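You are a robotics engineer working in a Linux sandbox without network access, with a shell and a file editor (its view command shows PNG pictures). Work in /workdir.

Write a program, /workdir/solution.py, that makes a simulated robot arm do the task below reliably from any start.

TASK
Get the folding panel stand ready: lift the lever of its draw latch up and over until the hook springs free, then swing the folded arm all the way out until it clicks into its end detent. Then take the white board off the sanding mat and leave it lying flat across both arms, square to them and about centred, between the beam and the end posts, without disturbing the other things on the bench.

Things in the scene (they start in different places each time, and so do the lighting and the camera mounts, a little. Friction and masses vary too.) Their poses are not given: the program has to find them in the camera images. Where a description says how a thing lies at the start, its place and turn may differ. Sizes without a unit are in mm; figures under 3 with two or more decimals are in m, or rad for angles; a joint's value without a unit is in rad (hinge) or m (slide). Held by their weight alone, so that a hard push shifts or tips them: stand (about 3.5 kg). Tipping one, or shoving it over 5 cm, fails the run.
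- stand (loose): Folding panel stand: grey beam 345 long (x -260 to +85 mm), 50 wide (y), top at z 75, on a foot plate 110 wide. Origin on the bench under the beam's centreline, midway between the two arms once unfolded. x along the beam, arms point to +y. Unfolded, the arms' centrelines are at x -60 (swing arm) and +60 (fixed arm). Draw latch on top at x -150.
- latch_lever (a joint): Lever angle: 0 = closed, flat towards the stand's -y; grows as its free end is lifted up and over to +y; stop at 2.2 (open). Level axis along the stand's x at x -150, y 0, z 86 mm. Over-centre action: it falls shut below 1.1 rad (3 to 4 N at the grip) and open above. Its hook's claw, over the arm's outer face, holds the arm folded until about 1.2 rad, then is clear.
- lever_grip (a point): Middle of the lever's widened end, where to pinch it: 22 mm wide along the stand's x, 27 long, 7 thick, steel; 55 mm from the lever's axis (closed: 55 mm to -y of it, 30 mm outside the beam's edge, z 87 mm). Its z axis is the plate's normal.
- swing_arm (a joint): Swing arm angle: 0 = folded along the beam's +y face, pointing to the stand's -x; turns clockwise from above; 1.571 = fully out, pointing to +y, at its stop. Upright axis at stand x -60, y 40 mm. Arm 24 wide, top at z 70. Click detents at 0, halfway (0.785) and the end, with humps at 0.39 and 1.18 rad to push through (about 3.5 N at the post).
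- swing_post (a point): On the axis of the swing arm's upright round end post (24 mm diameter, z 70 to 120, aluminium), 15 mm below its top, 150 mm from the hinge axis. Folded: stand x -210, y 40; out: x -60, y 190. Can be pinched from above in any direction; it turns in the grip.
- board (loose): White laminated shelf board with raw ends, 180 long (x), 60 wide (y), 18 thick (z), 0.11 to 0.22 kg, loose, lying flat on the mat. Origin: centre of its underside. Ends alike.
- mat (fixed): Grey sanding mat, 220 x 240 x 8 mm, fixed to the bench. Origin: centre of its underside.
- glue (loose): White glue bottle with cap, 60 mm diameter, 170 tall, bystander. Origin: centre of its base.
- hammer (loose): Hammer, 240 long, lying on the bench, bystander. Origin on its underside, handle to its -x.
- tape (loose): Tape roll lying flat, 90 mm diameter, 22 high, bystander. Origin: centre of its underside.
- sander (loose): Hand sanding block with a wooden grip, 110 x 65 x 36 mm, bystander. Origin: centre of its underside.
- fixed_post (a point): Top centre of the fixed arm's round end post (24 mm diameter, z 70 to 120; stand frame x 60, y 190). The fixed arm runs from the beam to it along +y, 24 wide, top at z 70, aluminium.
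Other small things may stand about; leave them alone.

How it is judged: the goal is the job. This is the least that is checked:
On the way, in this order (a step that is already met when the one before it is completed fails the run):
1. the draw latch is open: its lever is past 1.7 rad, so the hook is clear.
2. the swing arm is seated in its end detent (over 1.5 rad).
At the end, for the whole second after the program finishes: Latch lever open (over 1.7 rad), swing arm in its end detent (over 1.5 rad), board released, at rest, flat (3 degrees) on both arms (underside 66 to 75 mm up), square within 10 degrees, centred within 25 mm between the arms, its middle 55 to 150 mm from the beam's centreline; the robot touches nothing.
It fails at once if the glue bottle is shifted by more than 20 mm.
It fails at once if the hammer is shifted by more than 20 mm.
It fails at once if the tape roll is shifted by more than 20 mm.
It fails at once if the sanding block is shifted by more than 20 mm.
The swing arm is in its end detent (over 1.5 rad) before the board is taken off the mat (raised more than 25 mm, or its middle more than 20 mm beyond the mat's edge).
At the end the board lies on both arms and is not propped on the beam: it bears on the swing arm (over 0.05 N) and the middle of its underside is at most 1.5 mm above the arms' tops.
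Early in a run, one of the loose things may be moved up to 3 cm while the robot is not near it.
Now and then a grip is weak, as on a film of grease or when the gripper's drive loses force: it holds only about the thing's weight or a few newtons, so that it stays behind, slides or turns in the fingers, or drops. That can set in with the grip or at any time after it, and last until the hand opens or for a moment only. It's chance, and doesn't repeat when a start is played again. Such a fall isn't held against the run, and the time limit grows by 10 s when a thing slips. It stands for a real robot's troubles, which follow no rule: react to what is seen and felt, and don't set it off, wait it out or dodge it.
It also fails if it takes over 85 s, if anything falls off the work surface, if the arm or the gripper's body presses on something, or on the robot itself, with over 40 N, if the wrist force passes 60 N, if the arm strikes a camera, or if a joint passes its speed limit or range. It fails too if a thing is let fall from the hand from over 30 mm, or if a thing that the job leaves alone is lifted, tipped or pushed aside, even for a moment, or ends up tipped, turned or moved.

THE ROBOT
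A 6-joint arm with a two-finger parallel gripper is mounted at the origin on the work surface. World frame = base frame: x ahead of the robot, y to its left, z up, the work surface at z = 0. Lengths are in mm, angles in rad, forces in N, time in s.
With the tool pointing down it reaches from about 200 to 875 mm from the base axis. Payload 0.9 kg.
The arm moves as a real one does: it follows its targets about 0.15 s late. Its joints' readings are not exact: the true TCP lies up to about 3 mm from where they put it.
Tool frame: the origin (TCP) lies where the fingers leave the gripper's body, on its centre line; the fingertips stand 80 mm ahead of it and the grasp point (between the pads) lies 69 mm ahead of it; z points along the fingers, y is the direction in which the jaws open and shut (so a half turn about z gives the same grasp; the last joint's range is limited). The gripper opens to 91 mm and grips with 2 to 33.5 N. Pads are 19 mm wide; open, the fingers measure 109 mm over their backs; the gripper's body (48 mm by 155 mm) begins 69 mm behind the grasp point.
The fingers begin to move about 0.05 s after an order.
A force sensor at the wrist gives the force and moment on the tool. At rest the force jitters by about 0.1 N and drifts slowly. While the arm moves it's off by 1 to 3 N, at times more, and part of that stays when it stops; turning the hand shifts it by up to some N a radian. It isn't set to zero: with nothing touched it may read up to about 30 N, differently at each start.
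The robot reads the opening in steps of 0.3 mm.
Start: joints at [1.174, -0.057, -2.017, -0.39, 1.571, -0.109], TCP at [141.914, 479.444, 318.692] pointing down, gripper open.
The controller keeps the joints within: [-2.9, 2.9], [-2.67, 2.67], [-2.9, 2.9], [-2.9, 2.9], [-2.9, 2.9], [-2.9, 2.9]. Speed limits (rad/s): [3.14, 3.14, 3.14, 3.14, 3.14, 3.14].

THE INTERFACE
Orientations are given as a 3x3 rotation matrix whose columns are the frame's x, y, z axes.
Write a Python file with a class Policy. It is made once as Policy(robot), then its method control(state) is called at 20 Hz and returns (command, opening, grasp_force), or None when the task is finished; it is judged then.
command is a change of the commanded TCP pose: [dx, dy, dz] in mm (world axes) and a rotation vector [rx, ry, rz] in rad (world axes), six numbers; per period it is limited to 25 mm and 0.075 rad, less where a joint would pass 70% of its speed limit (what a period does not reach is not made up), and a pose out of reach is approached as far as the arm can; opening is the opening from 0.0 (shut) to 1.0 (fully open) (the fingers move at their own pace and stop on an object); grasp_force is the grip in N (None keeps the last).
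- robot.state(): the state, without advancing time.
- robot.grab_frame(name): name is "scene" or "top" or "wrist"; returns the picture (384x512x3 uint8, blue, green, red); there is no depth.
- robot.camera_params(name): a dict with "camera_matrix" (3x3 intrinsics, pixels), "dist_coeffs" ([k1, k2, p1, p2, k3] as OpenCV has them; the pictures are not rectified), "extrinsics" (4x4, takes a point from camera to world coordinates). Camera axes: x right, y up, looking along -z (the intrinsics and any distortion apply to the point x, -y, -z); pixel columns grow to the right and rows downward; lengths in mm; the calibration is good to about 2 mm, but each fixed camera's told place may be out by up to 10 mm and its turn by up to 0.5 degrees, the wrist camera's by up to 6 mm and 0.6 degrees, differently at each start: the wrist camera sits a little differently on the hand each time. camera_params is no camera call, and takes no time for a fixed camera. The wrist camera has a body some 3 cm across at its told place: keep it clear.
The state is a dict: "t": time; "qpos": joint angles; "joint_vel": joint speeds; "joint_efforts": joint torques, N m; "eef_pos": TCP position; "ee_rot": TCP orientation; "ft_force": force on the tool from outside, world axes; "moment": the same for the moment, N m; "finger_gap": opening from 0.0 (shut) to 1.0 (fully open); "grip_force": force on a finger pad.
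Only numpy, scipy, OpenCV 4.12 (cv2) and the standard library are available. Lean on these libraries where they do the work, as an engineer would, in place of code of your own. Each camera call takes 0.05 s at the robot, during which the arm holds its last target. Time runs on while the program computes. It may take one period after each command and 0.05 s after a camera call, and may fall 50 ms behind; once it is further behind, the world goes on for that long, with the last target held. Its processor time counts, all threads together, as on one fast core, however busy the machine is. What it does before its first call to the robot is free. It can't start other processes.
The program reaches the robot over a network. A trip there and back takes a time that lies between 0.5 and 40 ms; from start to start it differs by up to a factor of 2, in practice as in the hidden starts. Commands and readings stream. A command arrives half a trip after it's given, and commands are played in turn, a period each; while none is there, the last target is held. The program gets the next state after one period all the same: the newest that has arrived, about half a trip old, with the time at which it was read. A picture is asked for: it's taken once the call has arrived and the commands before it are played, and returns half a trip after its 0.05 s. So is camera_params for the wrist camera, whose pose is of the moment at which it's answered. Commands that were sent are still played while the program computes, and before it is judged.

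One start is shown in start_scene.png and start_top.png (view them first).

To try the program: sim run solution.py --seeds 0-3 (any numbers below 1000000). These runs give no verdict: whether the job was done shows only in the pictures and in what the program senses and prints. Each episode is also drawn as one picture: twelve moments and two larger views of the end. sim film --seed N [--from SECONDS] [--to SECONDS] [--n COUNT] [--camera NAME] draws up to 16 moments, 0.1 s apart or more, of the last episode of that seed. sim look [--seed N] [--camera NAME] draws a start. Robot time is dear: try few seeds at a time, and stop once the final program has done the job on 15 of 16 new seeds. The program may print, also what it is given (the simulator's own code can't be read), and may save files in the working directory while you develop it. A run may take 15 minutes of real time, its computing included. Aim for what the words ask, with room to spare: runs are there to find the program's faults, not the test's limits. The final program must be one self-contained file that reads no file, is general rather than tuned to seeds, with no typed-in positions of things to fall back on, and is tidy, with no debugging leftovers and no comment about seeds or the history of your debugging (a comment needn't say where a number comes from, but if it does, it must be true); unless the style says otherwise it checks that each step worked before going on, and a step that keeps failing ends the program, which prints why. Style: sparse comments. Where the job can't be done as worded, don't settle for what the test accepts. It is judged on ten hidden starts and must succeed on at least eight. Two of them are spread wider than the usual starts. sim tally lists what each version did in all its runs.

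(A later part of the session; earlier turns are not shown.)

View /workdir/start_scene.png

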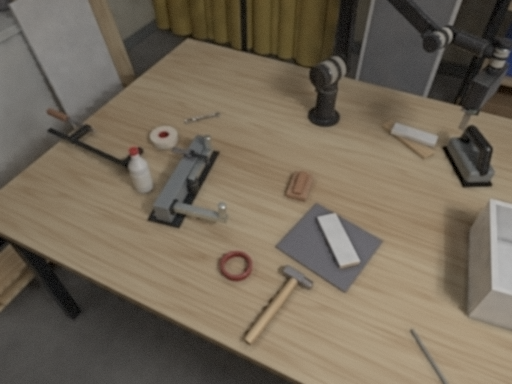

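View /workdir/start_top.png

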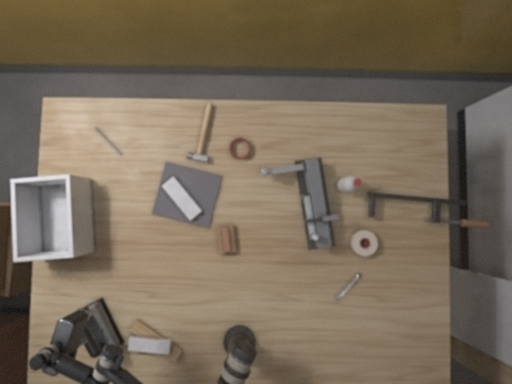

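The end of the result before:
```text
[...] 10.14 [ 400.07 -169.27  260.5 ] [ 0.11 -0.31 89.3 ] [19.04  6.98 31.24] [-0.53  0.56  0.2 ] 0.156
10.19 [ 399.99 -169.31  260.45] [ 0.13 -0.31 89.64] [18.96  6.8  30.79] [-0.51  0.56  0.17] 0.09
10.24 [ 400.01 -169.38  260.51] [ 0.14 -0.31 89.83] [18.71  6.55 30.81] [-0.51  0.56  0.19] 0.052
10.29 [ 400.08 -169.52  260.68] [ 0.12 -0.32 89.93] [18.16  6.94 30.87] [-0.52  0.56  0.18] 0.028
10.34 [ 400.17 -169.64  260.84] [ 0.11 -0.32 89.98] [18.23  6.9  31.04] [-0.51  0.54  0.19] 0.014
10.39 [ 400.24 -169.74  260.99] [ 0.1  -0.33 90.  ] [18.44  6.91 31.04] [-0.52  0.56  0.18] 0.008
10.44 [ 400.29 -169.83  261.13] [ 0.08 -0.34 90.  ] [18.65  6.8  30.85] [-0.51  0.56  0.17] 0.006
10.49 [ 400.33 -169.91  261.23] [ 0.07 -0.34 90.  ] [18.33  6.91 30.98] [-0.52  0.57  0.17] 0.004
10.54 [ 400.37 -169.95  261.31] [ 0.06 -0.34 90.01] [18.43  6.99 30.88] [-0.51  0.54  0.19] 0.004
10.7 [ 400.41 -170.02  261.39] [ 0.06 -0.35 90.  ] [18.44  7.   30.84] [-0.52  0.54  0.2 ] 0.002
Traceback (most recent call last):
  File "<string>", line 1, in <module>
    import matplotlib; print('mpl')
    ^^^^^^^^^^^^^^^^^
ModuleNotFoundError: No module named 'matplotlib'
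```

```bash
cd /workdir; cat > solution.py <<'E'
"""Unlatch and unfold the panel stand, then lay the board across its arms.

The top camera finds things roughly; outline fits in wrist pictures place them exactly.
Lengths are in mm, angles in rad, forces in N.
"""
from collections import namedtuple
from itertools import product

import cv2
import numpy as np
from scipy.optimize import least_squares
from scipy.spatial.transform import Rotation

cv2.setNumThreads(1)

DT = 0.05
FULL_OPENING = 91.0
GRASP_DEPTH = 69.0
TIP_DEPTH = 80.0
TRAVEL_Z = 275.0            # TCP height at which fingers and board clear the glue bottle
MAX_TWIST = 2.55            # hand yaw against the bearing from the base
ATTEMPTS = 4

LEVER_AXIS = np.array([-150.0, 0.0, 86.0])
LEVER_GRIP = np.array([0.0, -55.0, 1.0])
LEVER_WIDTH = 22.0
LEVER_OPEN = 2.2
HINGE = np.array([-60.0, 40.0, 0.0])
POST_GRIP = np.array([-150.0, 0.0, 105.0])
POST_WIDTH = 24.0
ARM_OUT = np.pi / 2
ARM_TOP = 70.0
BOARD = np.array([180.0, 60.0, 18.0])
BOARD_SEAT = np.array([0.0, 103.0, ARM_TOP + BOARD[2]])
MAT = np.array([220.0, 240.0, 8.0])


class Failure(Exception):
    pass


# ---------------------------------------------------------------- geometry

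def frame(pos=(0, 0, 0), rotvec=(0, 0, 0)):
    T = np.eye(4)
    T[:3, :3] = cv2.Rodrigues(np.array(rotvec, float))[0]
    T[:3, 3] = pos
    return T


def upright(x, y, z, yaw):
    return frame((x, y, z), (0, 0, yaw))


def apply(T, points):
    return np.asarray(points, float) @ T[:3, :3].T + T[:3, 3]


def yaw_of(T):
    return np.arctan2(T[1, 0], T[0, 0])


def wrap(angle, period=2 * np.pi):
    return (angle + period / 2) % period - period / 2


def hand_rotation(pose):
    """A hand pose is (x, y, z, yaw, lean about world x, lean about world y)."""
    down = upright(0, 0, 0, pose[3])[:3, :3] * [1, -1, -1]
    return frame(rotvec=(pose[4], pose[5], 0))[:3, :3] @ down


def grasp_pose(point, yaw, lean=(0.0, 0.0)):
    pose = np.r_[point, yaw, lean]
    pose[:3] -= GRASP_DEPTH * hand_rotation(pose)[:, 2]
    return pose


def raised(pose, z):
    return np.r_[pose[:2], z, pose[3:]]


def jaw_yaw(yaw, point):
    """Of the two equivalent hand yaws, the one nearer the middle of the last joint's range."""
    bearing = np.arctan2(point[1], point[0])
    return bearing + wrap(yaw - bearing, np.pi)


def lever_frame(angle):
    return frame(LEVER_AXIS, (-angle, 0, 0))


def arm_frame(angle):
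    return frame(HINGE, (0, 0, -angle))


# ---------------------------------------------------------------- models

# Samples along a top face's rim. `drop` leads to the silhouette when the side below faces
# the camera; `solids` are (frame, low corner, high corner) boxes that can hide samples.
Shape = namedtuple("Shape", "points tangents outward drop solids")


def block(lo, hi, silhouette=False, step=6.0):
    corners = np.array([[lo[0], lo[1], hi[2]], [hi[0], lo[1], hi[2]],
                        [hi[0], hi[1], hi[2]], [lo[0], hi[1], hi[2]]], float)
    points, tangents = [], []
    for a, b in zip(corners, np.roll(corners, -1, 0)):
        length = np.linalg.norm(b - a)
        along = np.linspace(3, length - 3, max(2, int(length / step)))
        points.append(a + np.outer(along, b - a) / length)
        tangents.append(np.tile((b - a) / length, (len(along), 1)))
    points, tangents = np.vstack(points), np.vstack(tangents)
    drop = np.tile([0, 0, (lo[2] - hi[2]) * silhouette], (len(points), 1))
    return Shape(points, tangents, np.cross(tangents, [0, 0, 1]), drop,
                 [(np.eye(4), np.array(lo, float), np.array(hi, float))])


def end_post(x, y):
    a = np.linspace(0, 2 * np.pi, 20, endpoint=False)
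    outward = np.c_[np.cos(a), np.sin(a), 0 * a]
    return Shape([x, y, 120] + outward * POST_WIDTH / 2, np.cross([0, 0, 1], outward), outward,
                 0 * outward, [(np.eye(4), np.array([x - 12, y - 12, ARM_TOP]),
                                np.array([x + 12, y + 12, 119.0]))])


def moved(shape, T):
    R = T[:3, :3].T
    return Shape(apply(T, shape.points), shape.tangents @ R, shape.outward @ R, shape.drop @ R,
                 [(T @ F, lo, hi) for F, lo, hi in shape.solids])


def union(*shapes):
    return Shape(*(np.vstack([s[i] for s in shapes]) for i in range(4)),
                 [solid for s in shapes for solid in s.solids])


STAND_BODY = union(block((-270, -55, 0), (95, 55, 8), True, 8),
                   block((-260, -25, 8), (85, 25, 75), True, 8),
                   block((48, 25, 50), (72, 202, ARM_TOP)), end_post(60, 190))
SWING_ARM = union(block((-162, -12, 50), (6, 12, ARM_TOP)), end_post(-150, 0))
LEVER = union(block((-9, -44, -2), (9, -4, 3), step=4),
              block((-11, -68.5, -2.5), (11, -41.5, 4.5), step=3))
CLOSED_HOOK = block((-157, 4, 84), (-143, 60, 88), step=4)
BOARD_SHAPE = block(-BOARD * [0.5, 0.5, 1], BOARD * [0.5, 0.5, 0], True, 4)   # origin on its top


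def stand_shape(lever, arm):
    parts = [STAND_BODY, moved(LEVER, lever_frame(lever)), moved(SWING_ARM, arm_frame(arm))]
    return union(*parts, CLOSED_HOOK) if lever == 0 else union(*parts)


# ---------------------------------------------------------------- vision

def sample(image, uv, border=cv2.BORDER_CONSTANT):
    return cv2.remap(image, uv.astype(np.float32), None, cv2.INTER_LINEAR, borderMode=border)


class View:
    """An undistorted picture with its camera pose, and which pixels the hand leaves free."""

    def __init__(self, image, params, hand=None):
        self.K = np.array(params["camera_matrix"], float)
        self.told = np.array(params["extrinsics"], float) @ np.diag([1.0, -1, -1, 1])
        self.pose = self.told
        dist = np.array(params["dist_coeffs"], float)
        colour = cv2.undistort(image, self.K, dist).astype(np.float32)
        blue, green, red = cv2.split(cv2.GaussianBlur(colour, (0, 0), 0.7))
        self.light = (blue + green + red) / 3
        self.warmth = (red - blue) / (3 * self.light + 30)
        self.feature = cv2.merge([np.log(self.light + 20),
                                  4 * cv2.GaussianBlur(self.warmth, (0, 0), 0.8)])
        self.free = np.zeros(self.light.shape, np.float32)
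        self.free[6:-6, 6:-6] = 1
        if hand is not None:
            self.mask_hand(hand)

    def mask_hand(self, state):
        tool = np.eye(4)
        tool[:3, :3], tool[:3, 3] = state["ee_rot"], state["eef_pos"]
        half = state["finger_gap"] * FULL_OPENING / 2
        boxes = [((-16, 16), (s * (half - 6), s * (half + 18)), (0, 84)) for s in (-1, 1)]
        for box in boxes + [((-32, 32), (-85, 85), (-20, 4))]:
            uv = self.project(apply(tool, list(product(*box))))
            cv2.fillConvexPoly(self.free, cv2.convexHull(uv.astype(np.int32)), 0)

    def project(self, points, pose=None):
        pose = self.pose if pose is None else pose
        h = (points - pose[:3, 3]) @ (pose[:3, :3] @ self.K.T)
        return h[..., :2] / h[..., 2:]

    def outline(self, shape, T):
        """Visible samples of a shape at pose T: own coordinates, pixels and pixel normals."""
        eye = apply(np.linalg.inv(T), self.pose[:3, 3])
        facing = np.sum((eye - shape.points) * shape.outward, 1) > 0
        points = shape.points + shape.drop * facing[:, None]
        keep = np.ones(len(points), bool)
        for F, lo, hi in shape.solids:
            inverse = np.linalg.inv(F)
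            start = apply(inverse, points + 0.5 * shape.outward + [0, 0, 0.5])
            ray = apply(inverse, eye) - start + 1e-9
            a, b = (lo - start) / ray, (hi - start) / ray
            keep &= np.minimum(a, b).max(1).clip(0) > np.maximum(a, b).min(1)
        uv = self.project(apply(T, points))
        along = self.project(apply(T, points + shape.tangents)) - uv
        normals = along[:, ::-1] * [1, -1] / (np.linalg.norm(along, axis=1)[:, None] + 1e-9)
        keep &= sample(self.free, uv[None])[0] > 0.99
        return points[keep], uv[keep], normals[keep]

    def edges(self, uv, normals, reach):
        """Offset along each normal to the likeliest edge within reach, and its contrast."""
        steps = np.arange(-reach - 2, reach + 2.1, 0.5)
        profile = sample(self.feature, uv[:, None] + steps[:, None] * normals[:, None],
                         cv2.BORDER_REPLICATE)
        slope = np.linalg.norm(profile[:, 3:] - profile[:, :-3], axis=2) / 1.5
        offsets = (steps[3:] + steps[:-3])[1:-1] / 2
        left, mid, right = slope[:, :-2], slope[:, 1:-1], slope[:, 2:]
        strength = mid * ((mid >= left) & (mid > right))
        best = np.argmax(np.sqrt(strength) * np.exp(-0.5 * (offsets / reach) ** 2), 1)
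        at = np.arange(len(uv)), best
        shift = 0.25 * (left[at] - right[at]) / np.minimum(left[at] - 2 * mid[at] + right[at], -1e-6)
        return offsets[best] + shift.clip(-0.25, 0.25), strength[at]

    def support(self, shape, T, tolerance=1.5):
        """Share of the visible outline that lies on an edge, and how many samples are visible."""
        _, uv, normals = self.outline(shape, T)
        if len(uv) < 10:
            return 0.0, len(uv)
        offset, contrast = self.edges(uv, normals, 3)
        hits = np.exp(-0.5 * (offset / tolerance) ** 2) * np.minimum(contrast / 0.08, 1)
        return hits.mean(), len(uv)

    def plan(self, centre, half_size, z, cell):
        """The picture as a map of the plane at height z: (world points, greyness, whiteness)."""
        axis = np.arange(-half_size, half_size + 1, cell)
        x, y = np.meshgrid(centre[0] + axis, centre[1] + axis)
        grid = np.dstack([x, y, np.full_like(x, z, float)])
        uv = self.project(grid)
        warmth, light, free = (sample(m, uv) for m in (self.warmth, self.light, self.free))
        wood = (warmth > 0.07) & (free > 0.99)
        if wood.sum() < 50:
            raise Failure("the bench is not visible")
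        grey = np.clip(1.6 - 2 * warmth / np.median(warmth[wood]), 0, 1) * free
        white = grey * np.clip(4 * light / np.median(light[wood]) - 3, 0, 1)
        return grid, grey.astype(np.float32), white.astype(np.float32)


def match_patches(grid, image, rectangles, yaws, allowed=True):
    """Best (x, y, yaw, score) for (x0, x1, y0, y1) rectangles that stand out from their rims."""
    cell = grid[0, 1, 0] - grid[0, 0, 0]
    rim = 18
    radius = max(np.hypot(x, y) for r in rectangles for x in r[:2] for y in r[2:]) + 1.5 * rim
    n = int(radius / cell)
    x, y = np.meshgrid(*[np.arange(-n, n + 1) * cell] * 2)
    insides, grown = ([(x > x0 - m) & (x < x1 + m) & (y > y0 - m) & (y < y1 + m)
                       for x0, x1, y0, y1 in rectangles] for m in (0, rim))
    rims = [g & ~np.any(insides, 0) for g in grown]
    kernel = np.mean([a / a.sum() - b / b.sum() for a, b in zip(insides, rims)], 0)
    best = (0.0, 0.0, 0.0, -1.0)
    for yaw in yaws:
        turn = cv2.getRotationMatrix2D((n, n), -np.degrees(yaw), 1)
        turned = cv2.warpAffine(kernel.astype(np.float32), turn, kernel.shape)
        score = cv2.filter2D(image, -1, turned, borderType=cv2.BORDER_CONSTANT) * allowed
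        at = np.unravel_index(np.argmax(score), score.shape)
        if score[at] > best[3]:
            best = (*grid[at][:2], yaw, score[at])
    return best


def bench_plan(view, z):
    grid, grey, white = view.plan((450, 0), 550, z, 7.0)
    distance = np.hypot(grid[..., 0], grid[..., 1])
    return grid, grey, white, (distance > 200) & (distance < 875)


def spot_stand(view):
    grid, grey, _, reachable = bench_plan(view, 45)
    parts = [(-270, -90, -55, 55), (-90, 95, -55, 55), (48, 72, 55, 202)]
    x, y, yaw, score = match_patches(grid, grey, parts, np.radians(range(0, 360, 6)), reachable)
    return upright(x, y, 0, wrap(yaw)) if score > 0.4 else None


def spot_board_on_mat(view):
    z = MAT[2] + BOARD[2]
    grid, grey, white, reachable = bench_plan(view, z)
    x, y, _, score = match_patches(grid, grey, [np.outer(MAT[:2], [-0.5, 0.5]).ravel()],
                                   np.radians(range(0, 180, 10)), reachable)
    if score < 0.4:
        return None
    on_mat = np.hypot(grid[..., 0] - x, grid[..., 1] - y) < MAT[0] / 2
    x, y, yaw, score = match_board(grid, white, on_mat)
    return upright(x, y, z, yaw) if score > 0.3 else None


def match_board(grid, white, allowed=True):
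    return match_patches(grid, white, [np.outer(BOARD[:2], [-0.5, 0.5]).ravel()],
                         np.radians(range(0, 180, 6)), allowed)


def search_outline(view, shape, T, span=56, turn=0.14):
    """Slide and turn a shape on the bench to where its outline best meets the picture's edges."""
    smooth = cv2.GaussianBlur(view.feature, (0, 0), 2.0)
    gx, gy = (cv2.Sobel(smooth, cv2.CV_32F, *d, scale=1 / 8) for d in ((1, 0), (0, 1)))
    tensor = cv2.merge([(a * b).sum(2) * view.free for a, b in ((gx, gx), (gx, gy), (gy, gy))])
    points, _, normals = (a[::2] for a in view.outline(shape, T))
    if len(points) < 10:
        return T
    nx, ny = normals.T.astype(np.float32)
    shifts = np.array(list(product(np.arange(-span, span + 1, 4.0), repeat=2)))
    pivot = apply(T, points).mean(0) * [1, 1, 0]
    to_pixels = view.pose[:3, :3] @ view.K.T
    best, best_score = T, -1
    for angle in np.arange(-turn, turn + 0.01, 0.035):
        turned = frame(pivot, (0, 0, angle)) @ frame(-pivot) @ T
        h = ((apply(turned, points) - view.pose[:3, 3]) @ to_pixels).astype(np.float32) \
            + (shifts @ to_pixels[:2]).astype(np.float32)[:, None]
        s = sample(tensor, h[..., :2] / h[..., 2:])
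        across = s[..., 0] * nx * nx + 2 * s[..., 1] * nx * ny + s[..., 2] * ny * ny
        score = np.sqrt(across.clip(0, 0.05 ** 2)).mean(1)
        if score.max() > best_score:
            best, best_score = frame((*shifts[score.argmax()], 0)) @ turned, score.max()
    return best


ON_BENCH = np.array([100, 100, 0, 0, 0, 1.0])
IN_SPACE = np.array([100, 100, 100, 1.0, 1.0, 1.0])
MOUNT_SPREAD = np.array([3, 3, 3, 0.005, 0.005, 0.005])


def fit_outline(views, shape, T, spread=ON_BENCH, reaches=(7, 4, 2.5), mount=None):
    """Refine pose T against the views; given a wrist mount correction, refine that as well."""
    loose = spread > 0
    count = loose.sum()

    def unpack(v):
        step = np.zeros(6)
        step[loose] = v[:count] * spread[loose]
        if mount is None:
            return T @ frame(step[:3], step[3:]), [view.pose for view in views]
        correction = frame(*np.split(v[count:] * MOUNT_SPREAD, 2))
        return T @ frame(step[:3], step[3:]), [view.told @ correction for view in views]

    def residuals(v):
        pose, cameras = unpack(v)
        return np.concatenate(
            [weight * np.sum((view.project(apply(pose, points), camera) - targets) * normals, 1)
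             for view, camera, (points, targets, normals, weight) in zip(views, cameras, matches)]
            + [v * 0.5])

    v = np.r_[np.zeros(count), [] if mount is None else mount / MOUNT_SPREAD]
    for reach in reaches:
        matches = []
        for view in views:
            points, uv, normals = view.outline(shape, unpack(v)[0])
            if len(points) < 10:
                return T, mount
            offset, contrast = view.edges(uv, normals, reach)
            matches.append((points, uv + offset[:, None] * normals, normals,
                            0.3 * np.minimum(contrast / 0.08, 1)))
        v = least_squares(residuals, v, loss="cauchy", f_scale=0.1 * reach, x_scale="jac",
                          max_nfev=6).x
        for view, camera in zip(views, unpack(v)[1]):
            view.pose = camera
    return unpack(v)[0], None if mount is None else v[count:] * MOUNT_SPREAD


def joint_angle(view, stand, part, joint_frame, angles):
    """The angle at which a hinged part's outline is best supported, and that support."""
    scores = [view.support(part, stand @ joint_frame(a))[0] for a in angles]
    return angles[np.argmax(scores)], max(scores)


# ---------------------------------------------------------------- robot

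class Policy:
    """The job is a generator that yields one pose change per control period."""

    def __init__(self, robot):
        self.robot = robot
        self.state = robot.state()
        self.pose = np.r_[self.state["eef_pos"], yaw_of(self.state["ee_rot"]), 0, 0]
        self.gap, self.squeeze = FULL_OPENING, 10.0
        self.mount = np.zeros(6)
        self.free_forces = []
        self.zero = np.zeros(3)
        self.spin = np.zeros(2)
        self.stand = None
        self.lever = self.arm = 0.0
        self.steps = self.job()

    def control(self, state):
        self.state = state
        try:
            return next(self.steps), self.gap / FULL_OPENING, self.squeeze
        except StopIteration:
            return None
        except Failure as reason:
            self.say(f"giving up: {reason}")
            return None

    def say(self, text):
        print(f"{self.state['t']:5.1f} s  {text}")

    # ---- sensing

    def opening(self):
        return self.state["finger_gap"] * FULL_OPENING

    def holds(self, width):
        return abs(self.opening() - width) < 0.3 * width

    def spin_basis(self):
        c, s = self.state["ee_rot"][:2, 0]
        return np.array([[c, -s], [s, c], [0, 0]])

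    def force(self):
        return self.state["ft_force"] - self.zero - self.spin_basis() @ self.spin

    def tare(self):
        """Zero the force sensor in free air; part of its offset turns with the hand."""
        self.free_forces.append((np.c_[np.eye(3), self.spin_basis()], self.state["ft_force"]))
        A, b = (np.concatenate(part) for part in zip(*self.free_forces))
        self.spin = np.linalg.lstsq(A, b, rcond=0.02)[0][3:]
        self.zero = self.state["ft_force"] - self.spin_basis() @ self.spin

    def top_view(self):
        return View(self.robot.grab_frame("top"), self.robot.camera_params("top"))

    def wrist_view(self):
        image = self.robot.grab_frame("wrist")
        view = View(image, self.robot.camera_params("wrist"), self.state)
        view.pose = view.told @ frame(self.mount[:3], self.mount[3:])
        return view

    # ---- motion

    def step(self, pose):
        turn = Rotation.from_matrix(hand_rotation(pose) @ hand_rotation(self.pose).T)
        command = np.r_[pose[:3] - self.pose[:3], turn.as_rotvec()]
        self.pose = np.array(pose, float)
        yield command

    def wait(self, seconds):
        for _ in range(round(seconds / DT)):
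            yield np.zeros(6)

    @staticmethod
    def ramp(seconds):
        n = max(2, int(np.ceil(seconds / DT)))
        u = (np.arange(n) + 0.5) / n
        speed = np.sin(np.pi / 2 * np.minimum(np.minimum(u, 1 - u) / 0.3, 1)) ** 2
        return np.cumsum(speed) / speed.sum()

    def move(self, goal, speed=300.0, stop=None):
        """Go straight to a pose at a mean speed; False if stop() cut the move short."""
        start, change = self.pose, goal - self.pose
        distance = np.linalg.norm(change[:3])
        seconds = max(distance / speed, np.sqrt(distance / 450), np.linalg.norm(change[3:]) / 0.95)
        for share in self.ramp(seconds):
            if stop and stop():
                return False
            yield from self.step(start + share * change)
        return True

    def travel(self, goal, stop=None):
        if self.pose[2] < TRAVEL_Z - 1:
            if not (yield from self.move(raised(self.pose, TRAVEL_Z), stop=stop)):
                return False
        if not (yield from self.move(raised(goal, max(goal[2], TRAVEL_Z)), stop=stop)):
            return False
        return goal[2] >= TRAVEL_Z or (yield from self.move(goal, stop=stop))

    def settle(self):
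        """Come to rest in free air, making up any travel that the controller cut off."""
        yield from self.wait(0.45)
        goal = self.pose
        actual = np.r_[self.state["eef_pos"],
                       goal[3] + wrap(yaw_of(self.state["ee_rot"]) - goal[3]), goal[4:]]
        if np.linalg.norm(actual[:3] - goal[:3]) > 4 or abs(actual[3] - goal[3]) > 0.06:
            self.pose = actual
            yield from self.move(goal, 150)
            yield from self.wait(0.45)
        self.tare()

    def set_gap(self, gap):
        self.gap = gap
        yield from self.wait(0.2)
        for _ in range(30):
            before = self.opening()
            yield from self.wait(2 * DT)
            if abs(self.opening() - before) < 0.5:
                return

    def pinch(self, pose, width, clearance, squeeze):
        """Come down the hand's axis on a thing of known width and close; True if it is held."""
        self.gap, self.squeeze = min(width + 2 * clearance, FULL_OPENING), squeeze
        above = pose - np.r_[40 * hand_rotation(pose)[:, 2], 0, 0, 0]
        blocked = lambda: np.linalg.norm(self.force()) > 10
        if not (yield from self.move(above, stop=blocked)):
            return False
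        yield from self.settle()
        if not (yield from self.move(pose, 55, stop=blocked)):
            return False
        yield from self.wait(0.15)
        yield from self.set_gap(0.0)
        return self.holds(width)

    def let_go(self, gap):
        yield from self.set_gap(min(gap, FULL_OPENING))
        yield from self.move(raised(self.pose, self.pose[2] + 45), 120)

    def look(self, point, yaw, z):
        """A wrist picture from TCP height z, with a point in the area above the fingers."""
        bearing = np.arctan2(point[1], point[0])
        yaw = bearing + np.clip(wrap(yaw - bearing), -MAX_TWIST, MAX_TWIST)
        back = 77 - 0.16 * (z + 69 - point[2])
        goal = np.r_[point[:2] - back * np.array([np.cos(yaw), np.sin(yaw)]), z, yaw, 0, 0]
        return (yield from self.picture_from(goal))

    def picture_from(self, pose):
        if self.pose[2] < TRAVEL_Z - 1 and self.gap < FULL_OPENING:
            yield from self.move(raised(self.pose, TRAVEL_Z))
        self.gap = FULL_OPENING
        yield from self.travel(pose)
        yield from self.settle()
        return self.wrist_view()

    def follow_arc(self, pose_at, centre, start, end, seconds, width, limit):
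        """Lead a pinched handle round its hinge, giving way to any load that does not turn it.

        Returns the angle reached, early if the handle is lost or resists with over `limit`.
        """
        give, load, angle = np.zeros(3), np.zeros(3), start
        for share in self.ramp(seconds):
            tangent = (pose_at(angle + 0.01) - pose_at(angle))[:3]
            tangent /= np.linalg.norm(tangent)
            load += 0.5 * (self.force() - load)
            resistance = -load @ tangent
            if not self.holds(width) or resistance > limit or np.linalg.norm(load) > 30:
                break
            side = load + resistance * tangent
            excess = max(np.linalg.norm(side) - 3.5, 0)
            give += min(0.04 * excess, 0.5) * side / (np.linalg.norm(side) + 1e-9)
            angle = start + share * (end - start)
            yield from self.step(pose_at(angle) + np.r_[give, 0, 0, 0])
        yield from self.wait(0.25)
        return angle

    # ---- the stand

    def survey_stand(self, guess):
        """Find the stand and the wrist camera's true mount from three hand directions."""
        shape = stand_shape(0, 0)
        for _ in range(ATTEMPTS):
            views = []
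            for point, turn, z in (((-85, 40, 70), np.pi / 2, 350), ((-165, 0, 70), 0, 320),
                                   ((-140, 0, 70), -np.pi / 2, TRAVEL_Z)):
                view = yield from self.look(apply(guess, point), yaw_of(guess) + turn, z)
                guess = search_outline(view, shape, guess, *((36, 0.035) if views else ()))
                guess, _ = fit_outline([view], shape, guess, reaches=(7,))
                views.append(view)
            guess, mount = fit_outline(views, shape, guess, reaches=(12, 7, 4, 2.5),
                                       mount=self.mount)
            support = min(view.support(shape, guess)[0] for view in views)
            self.say(f"stand at {guess[:2, 3].round(1)}, yaw {yaw_of(guess):.3f}, "
                     f"support {support:.2f}, camera offset {mount[:3].round(1)}")
            if support > 0.45:
                self.stand, self.mount = guess, mount
                return
        raise Failure("the wrist pictures do not agree on where the stand is")

    def inspect_stand(self, point, yaw, z):
        """Update the stand's pose and its two joint angles from one wrist picture."""
        view = yield from self.look(apply(self.stand, point), yaw, z)
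        stand = search_outline(view, STAND_BODY, self.stand, 12, 0.035)
        stand, _ = fit_outline([view], STAND_BODY, stand)
        closed = view.support(union(moved(LEVER, lever_frame(0)), CLOSED_HOOK), stand)[0]
        angle, opened = joint_angle(view, stand, LEVER, lever_frame, np.arange(1.9, 2.25, 0.05))
        self.lever = angle if opened > closed else 0.0
        self.arm, seen = joint_angle(view, stand, SWING_ARM, arm_frame, np.arange(0, 1.62, 0.015))
        shape = stand_shape(self.lever, self.arm)
        self.stand, _ = fit_outline([view], shape, stand, reaches=(3, 2.5))
        support = view.support(shape, self.stand)[0]
        self.say(f"lever {self.lever:.2f} ({opened:.2f} {closed:.2f}), arm {self.arm:.2f} ({seen:.2f}), support {support:.2f} {self.stand[:2,3].round(1)} {yaw_of(self.stand):.3f}")

    def open_latch(self):
        for _ in range(ATTEMPTS):
            axis = apply(self.stand, LEVER_AXIS)
            yaw = jaw_yaw(yaw_of(self.stand) - np.pi / 2, axis)

            def pose_at(angle):
                return grasp_pose(apply(self.stand @ lever_frame(angle), LEVER_GRIP), yaw)

            yield from self.travel(raised(pose_at(0), TRAVEL_Z))
            if (yield from self.pinch(pose_at(0), LEVER_WIDTH, 12, 12.0)):
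                angle = yield from self.follow_arc(pose_at, axis, 0, LEVER_OPEN - 0.12, 3.5,
                                                   LEVER_WIDTH, 18)
                self.say(f"lever led to {angle:.2f}")
            yield from self.let_go(LEVER_WIDTH + 24)
            yield from self.inspect_stand((-150, 20, 70), yaw_of(self.stand), 300)
            if self.lever > 1.7:
                return
        raise Failure("the latch does not open")

    def swing_arm_out(self):
        for _ in range(ATTEMPTS):
            hinge = apply(self.stand, HINGE)
            half_way = jaw_yaw(yaw_of(self.stand) - ARM_OUT / 2, hinge)

            def pose_at(angle):
                return grasp_pose(apply(self.stand @ arm_frame(angle), POST_GRIP),
                                  half_way + ARM_OUT / 2 - angle)

            yield from self.travel(raised(pose_at(self.arm), TRAVEL_Z))
            if (yield from self.pinch(pose_at(self.arm), POST_WIDTH, 12, 10.0)):
                angle = yield from self.follow_arc(
                    pose_at, hinge, self.arm, ARM_OUT + 0.005,
                    1 + 2 * (ARM_OUT - self.arm), POST_WIDTH, 12)
                self.say(f"arm led to {angle:.2f}")
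            yield from self.let_go(POST_WIDTH + 24)
            yield from self.inspect_stand((-80, 100, 70), self.pose[3], 370)
            if self.arm > 1.53:
                return
        raise Failure("the swing arm does not reach its end detent")

    # ---- the board

    def board_view_pose(self, board):
        """Straight above the board, from where its top hides its sides."""
        yaw = jaw_yaw(yaw_of(board), board[:3, 3])
        back = 15 * np.array([np.cos(yaw), np.sin(yaw)])
        return np.r_[board[:2, 3] - back, max(TRAVEL_Z, board[2, 3] + 220), yaw, 0, 0]

    def locate_board(self, guess):
        view = yield from self.picture_from(self.board_view_pose(guess))
        board = search_outline(view, BOARD_SHAPE, guess)
        board, _ = fit_outline([view], BOARD_SHAPE, board)
        b6, _ = fit_outline([view], BOARD_SHAPE, board, IN_SPACE, (3, 2.5))
        self.say(f"board {board[:3, 3].round(1)} {yaw_of(board):.3f} {view.support(BOARD_SHAPE, board)} {b6[:3,3].round(1)} {b6[:3,2].round(3)}")
        return board

    def carry_board(self, board):
        yaw = jaw_yaw(yaw_of(board), board[:3, 3])
        grip = np.array([0, 0, TIP_DEPTH - GRASP_DEPTH + 4 - BOARD[2]])
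        pose = grasp_pose(apply(board, grip), yaw)
        yield from self.move(raised(pose, self.pose[2]))
        if not (yield from self.pinch(pose, BOARD[1], 15, 28.0)):
            return False
        lost = lambda: not self.holds(BOARD[1])
        seat = apply(self.stand, BOARD_SEAT + grip)
        pose = grasp_pose(seat, jaw_yaw(yaw_of(self.stand), seat))
        if not (yield from self.travel(raised(pose, pose[2] + 12), lost)):
            return False
        yield from self.settle()
        yield from self.move(raised(pose, pose[2] - 6), 12, lambda: lost() or self.force()[2] > 4)
        self.say(f"touch {self.state['eef_pos'][2]-pose[2]:.1f}")
        yield from self.let_go(BOARD[1] + 24)
        return True

    def job(self):
        view = self.top_view()
        stand, board = spot_stand(view), spot_board_on_mat(view)
        if stand is None or board is None:
            raise Failure("the top camera does not show the stand and the board")
        yield from self.survey_stand(stand)
        yield from self.open_latch()
        yield from self.swing_arm_out()
        board = yield from self.locate_board(board)
        yield from self.carry_board(board)
        board = yield from self.locate_board(self.stand @ frame(BOARD_SEAT))
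        self.say(f"{apply(np.linalg.inv(self.stand), board[:3, 3])}")
E
cat > dev/dbg.py <<'E'
import sys,pickle,time,numpy as np,cv2
sys.path.insert(0,'/workdir')
from solution import *
np.set_printoptions(precision=3,suppress=True,linewidth=200)
def mk(f,mount=np.zeros(6)):
    v=View(f[1],f[2],f[3] if f[0]=='wrist' else None); v.img=cv2.undistort(f[1],v.K,np.array(f[2]['dist_coeffs']))
    if f[0]=='wrist': v.pose=v.told@frame(mount[:3],mount[3:])
    return v
def draw(v,items,s=2):
    o=(v.img*(0.6+0.4*v.free[...,None])).astype('u1'); o=cv2.resize(o,None,fx=s,fy=s,interpolation=cv2.INTER_CUBIC)
    for sh,T in items:
        for u in v.outline(sh,T)[1]: cv2.circle(o,tuple(np.round(((u+.5)*s-.5)*8).astype(int)),8,(0,0,255),-1,cv2.LINE_AA,3)
    return o
def sheet(I,n=2,name='m.png'):
    I=list(I)
    while len(I)%n: I.append(I[0]*0)
    cv2.imwrite('/workdir/'+name,np.vstack([np.hstack(I[i:i+n]) for i in range(0,len(I),n)]))
E
cat > dev/t1.py <<'E'
from dbg import *
fr,log=pickle.load(open('/workdir/d/explore.pkl','rb'))
t=time.time();v=mk(fr[0]);print(time.time()-t);S=spot_stand(v);print(time.time()-t);B=spot_board_on_mat(v);print(time.time()-t,S,B)
sh=stand_shape(0,0)
V=[mk(fr[i]) for i in(4,5,6,7)]
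for w in V:
    t=time.time();T=search_outline(w,sh,S);t1=time.time();T,_=fit_outline([w],sh,T);print(T[:2,3],yaw_of(T),w.support(sh,T),t1-t,time.time()-t1)
t=time.time();T,m=fit_outline(V,sh,T,reaches=(12,7,4,2.5),mount=np.zeros(6));print(T[:2,3],yaw_of(T),m,[w.support(sh,T) for w in V],time.time()-t)
sheet([draw(w,[(sh,T)]) for w in V]+[draw(v,[(sh,S),(BOARD_SHAPE,B)])])
E
cd dev; OMP_NUM_THREADS=1 python3 t1.py
```

View /workdir/m.png

```text
0.03281259536743164
0.17465472221374512
0.2568972110748291 [[   0.995   -0.105    0.     621.   ]
 [   0.105    0.995    0.    -186.   ]
 [   0.       0.       1.       0.   ]
 [   0.       0.       0.       1.   ]] [[ -0.995  -0.105   0.    530.   ]
 [  0.105  -0.995   0.    255.   ]
 [  0.      0.      1.     26.   ]
 [  0.      0.      0.      1.   ]]
[ 610.816 -205.045] 0.0949553763323362 (np.float64(0.7023283334330039), 239) 0.09290552139282227 0.044429779052734375
[ 610.297 -205.699] 0.08999280016668813 (np.float64(0.6520777361016419), 205) 0.0737295150756836 0.023932933807373047
[ 613.057 -206.499] 0.10102383907326702 (np.float64(0.7345761449921018), 154) 0.054297685623168945 0.019934415817260742
[ 611.502 -203.446] 0.09884612339444158 (np.float64(0.563843417414806), 192) 0.06369876861572266 0.022768735885620117
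[ 612.79  -209.011] 0.07669175141867564 [-1.568  0.586 -6.888  0.009  0.004  0.02 ] [(np.float64(0.8013708674518427), 245), (np.float64(0.763780756756906), 207), (np.float64(0.8639241661269877), 157), (np.float64(0.7229799505643605), 194)] 0.1145622730255127
```

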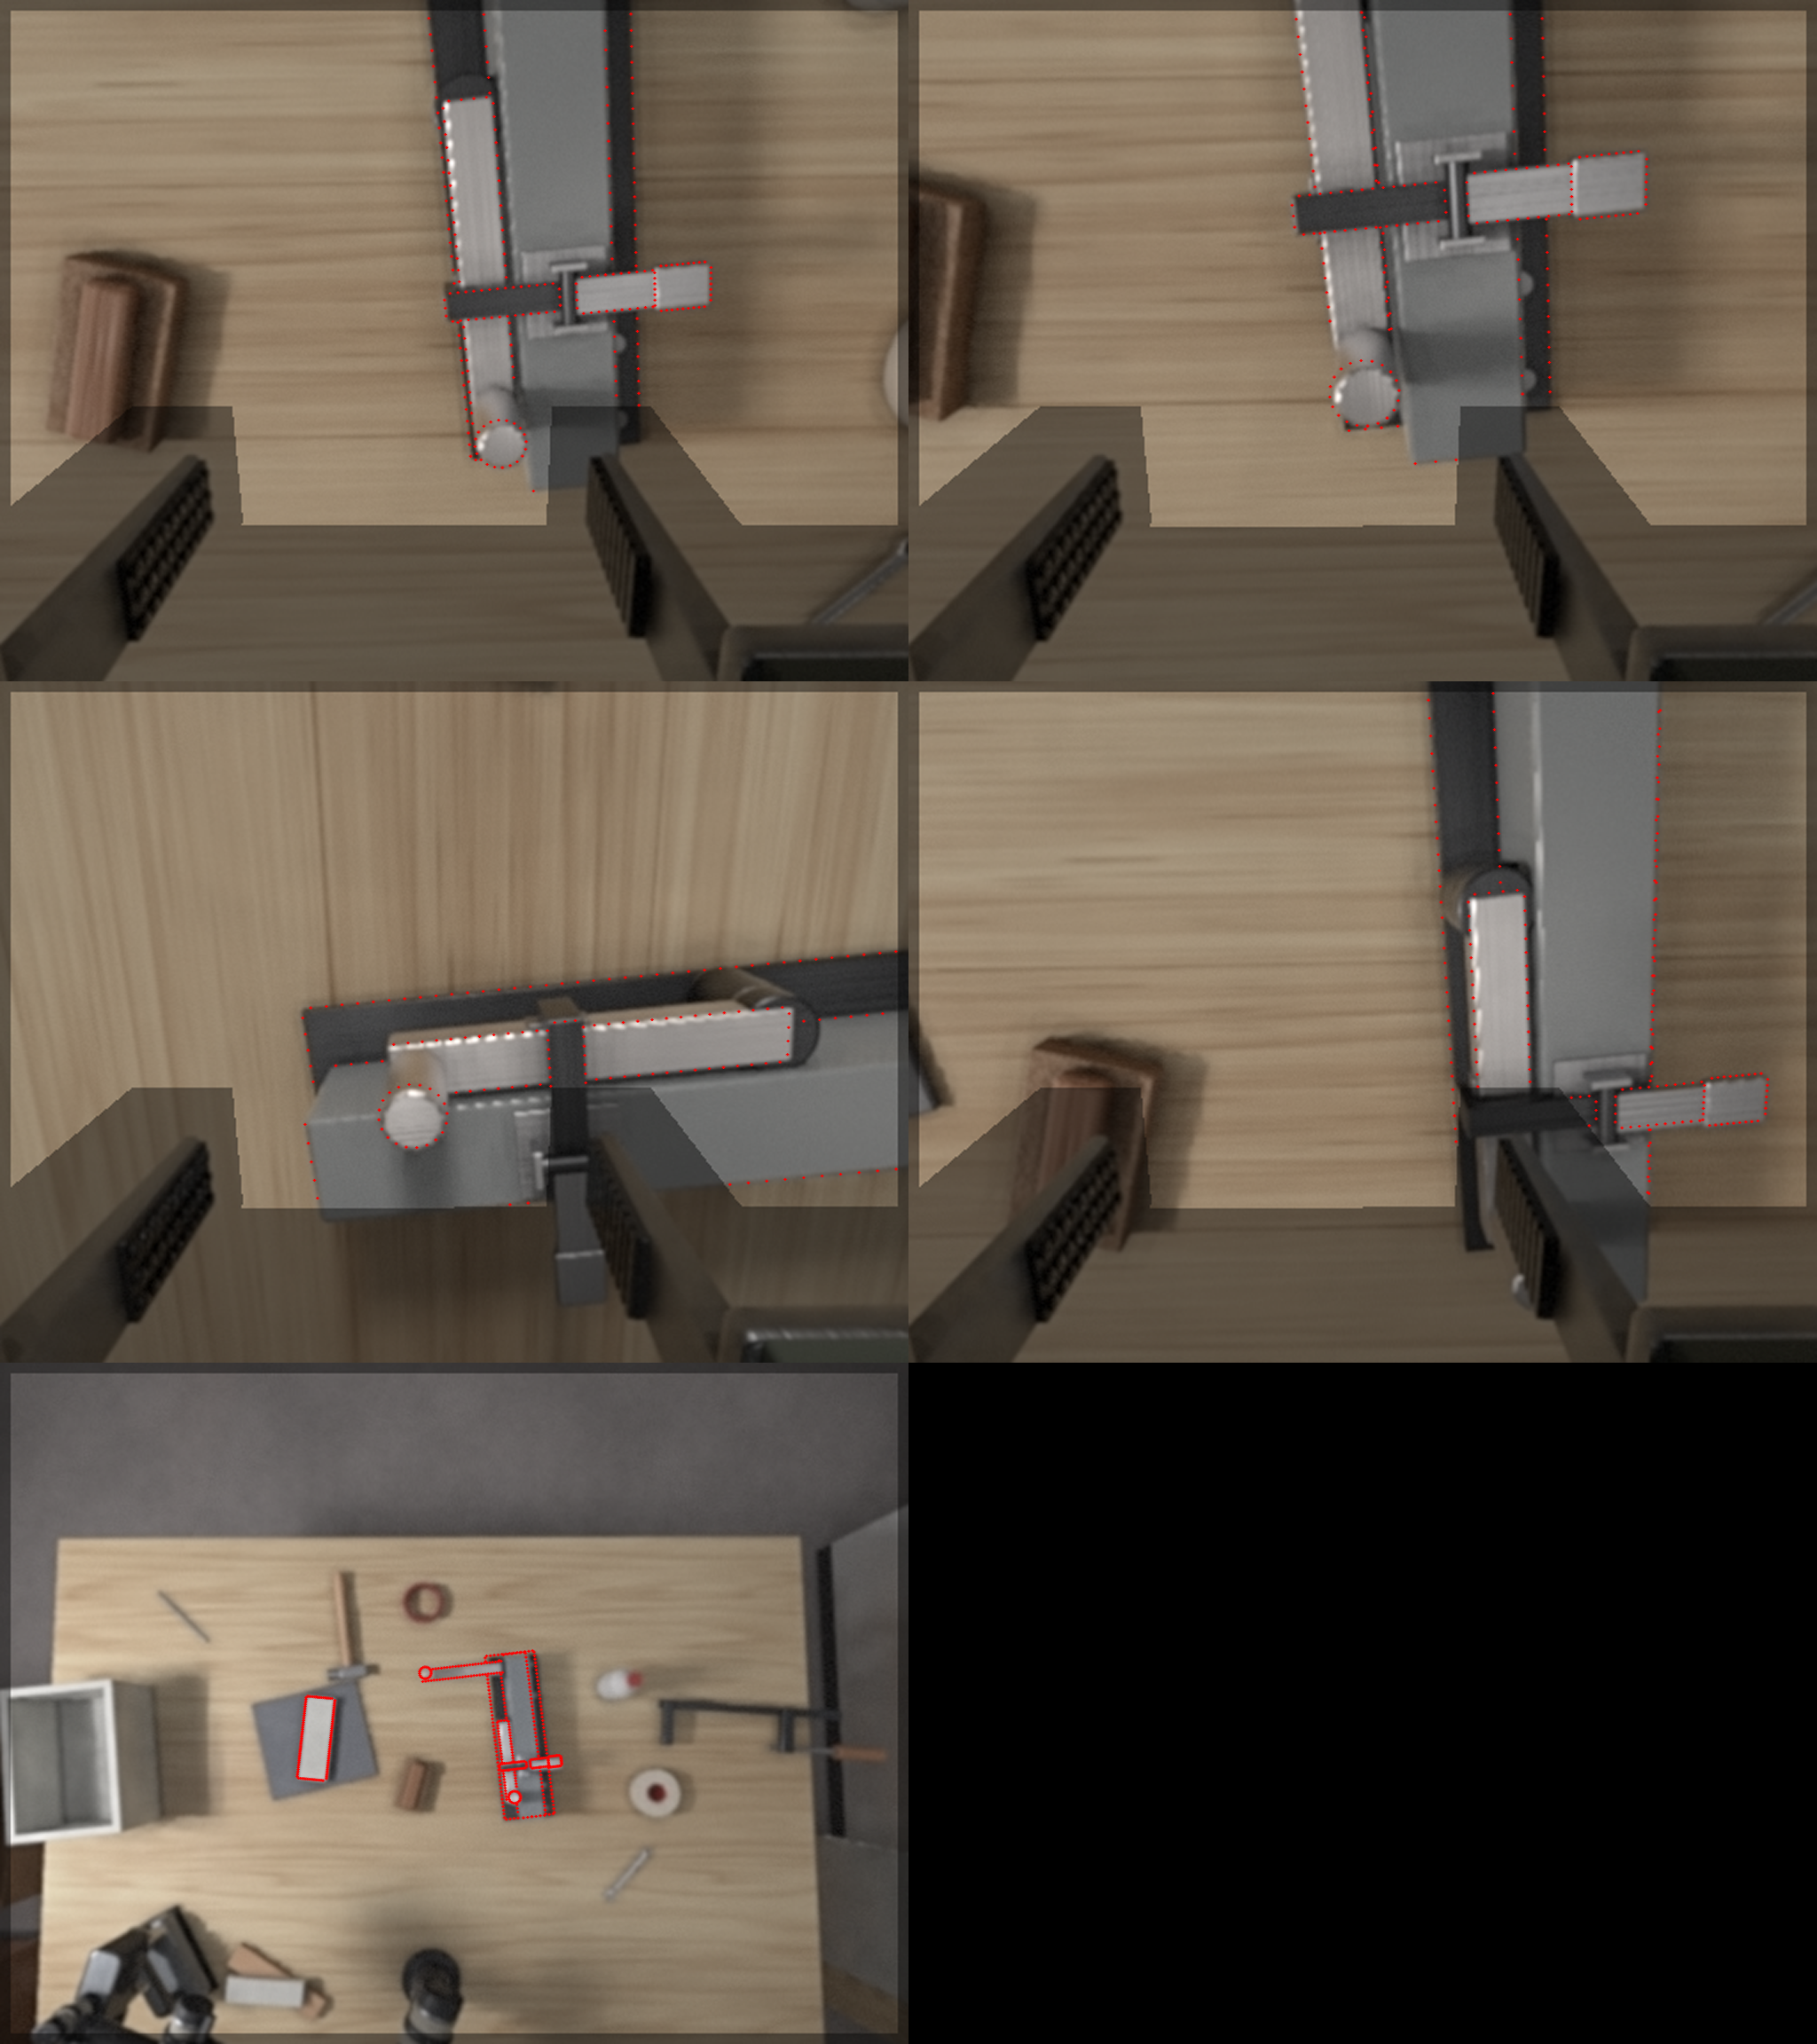

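```bash
cd /workdir; python3 - <<'E'
s=open('solution.py').read()
s=s.replace('''        boxes = [((-16, 16), (s * (half - 6), s * (half + 18)), (0, 84)) for s in (-1, 1)]
        for box in boxes + [((-32, 32), (-85, 85), (-20, 4))]:
            uv = self.project(apply(tool, list(product(*box))))
''','''        fingers = [[*product((-10, 10), (s * (half - 7), s * (half + 12)), [83]),
                    *product((-20, 20), (s * (half - 7), s * (half + 20)), [0])] for s in (-1, 1)]
        for corners in fingers + [list(product((-26, 26), (-85, 85), (-20, 0)))]:
            uv = self.project(apply(tool, corners))
''')
s=s.replace('''        self.feature = cv2.merge([np.log(self.light + 20),
                                  4 * cv2.GaussianBlur(self.warmth, (0, 0), 0.8)])
''','''        tint = cv2.GaussianBlur(red - blue - 3 * self.light * 0.02, (0, 0), 0.8)
        self.feature = cv2.merge([self.light, 1.5 * tint]) / np.median(self.light)
''').replace("red - blue - 3 * self.light * 0.02","red - blue")
open('solution.py','w').write(s)
E
cat > dev/wrap.py <<'E'

import pickle as _pk, os as _os
_Base=Policy
class _Rec:
    def __init__(s,r): s.r=r; s.fr=[]; s.st=None
    def state(s): return s.r.state()
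    def grab_frame(s,n): s.im=s.r.grab_frame(n); return s.im
    def camera_params(s,n):
        p=s.r.camera_params(n); s.fr.append((n,s.im,p,s.st)); return p
class Policy(_Base):
    def __init__(s,robot):
        s.rec=_Rec(robot); s.log=[]; _Base.__init__(s,s.rec)
        s.name='/workdir/d/run_%03d.pkl'%len(_os.listdir('/workdir/d')); print(s.name); open(s.name,'wb').close()
    def dump(s): _pk.dump((s.rec.fr,s.log),open(s.name,'wb'))
    def control(s,st):
        s.rec.st=st
        try: r=_Base.control(s,st)
        except Exception: s.dump(); raise
        s.log.append((st,s.pose.copy(),s.force(),s.gap,s.mount,s.stand))
        if r is None or 83.9<st['t']<84.0: s.dump()
        return r
E
cat > dev/go.sh <<'E'
cd /workdir; cat solution.py $2 dev/wrap.py > dev/logged.py; sim run dev/logged.py --seeds $1
E
cd dev; OMP_NUM_THREADS=1 python3 t1.py; sh go.sh 0
```

```text
0.020584821701049805
0.15700697898864746
0.2336111068725586 [[   0.995   -0.105    0.     621.   ]
 [   0.105    0.995    0.    -186.   ]
 [   0.       0.       1.       0.   ]
 [   0.       0.       0.       1.   ]] [[ -0.995  -0.105   0.    530.   ]
 [  0.105  -0.995   0.    255.   ]
 [  0.      0.      1.     26.   ]
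 [  0.      0.      0.      1.   ]]
[ 610.861 -204.867] 0.0933376565702849 (np.float64(0.7114071730334574), 245) 0.09061121940612793 0.023544788360595703
[ 610.204 -205.476] 0.08843297354888846 (np.float64(0.6269117788032966), 213) 0.06523466110229492 0.022273778915405273
[ 612.996 -206.851] 0.09883733587712364 (np.float64(0.7153009014857133), 174) 0.05590391159057617 0.018327951431274414
[ 612.176 -205.507] 0.08519518356189419 (np.float64(0.539503394490644), 213) 0.062187910079956055 0.02141571044921875
[ 612.677 -208.804] 0.0776802204860444 [-1.633  0.562 -6.997  0.009  0.004  0.02 ] [(np.float64(0.7927377461620975), 251), (np.float64(0.731859376442795), 210), (np.float64(0.8481220072750404), 178), (np.float64(0.7106731722971085), 210)] 0.10529232025146484
seed 0: ran (39.38 s, 0.47 s of it while the program computed)
  peaks (forces smoothed over 0.04 s; joint_speed as a share of its limit): {'wrist_N': 11.31, 'joint_speed': 0.46}
  printed:
    /workdir/d/run_001.pkl
      7.8 s  stand at [ 612.6 -207.1], yaw 0.083, support 0.77, camera offset [-3.  -1.  -4.9]
     14.4 s  lever led to 2.08
     17.7 s  lever 2.10 (0.48 0.22), arm 0.00 (0.70), support 0.80 [ 611.5 -207. ] 0.079
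     24.8 s  arm led to 1.58
     27.1 s  lever 2.15 (0.61 0.21), arm 1.56 (0.74), support 0.78 [ 611.1 -206.5] 0.074
     29.2 s  board [517.8 248.8  26. ] 3.047 (np.float64(0.8609215650658697), 120) [517.8 248.8  30.8] [-0.005 -0.001  1.   ]
     35.8 s  touch 3.8
     37.9 s  board [ 605.1 -103.1   88. ] 0.063 (np.float64(0.9606192074755191), 120) [ 605.2 -103.2   89.3] [ 0.001 -0.008  1.   ]
     37.9 s  [  1.65811666 103.59176751  88.        ]
seed 0 drawn, picture: /workdir/pics/film_2_0.png
1 run
```

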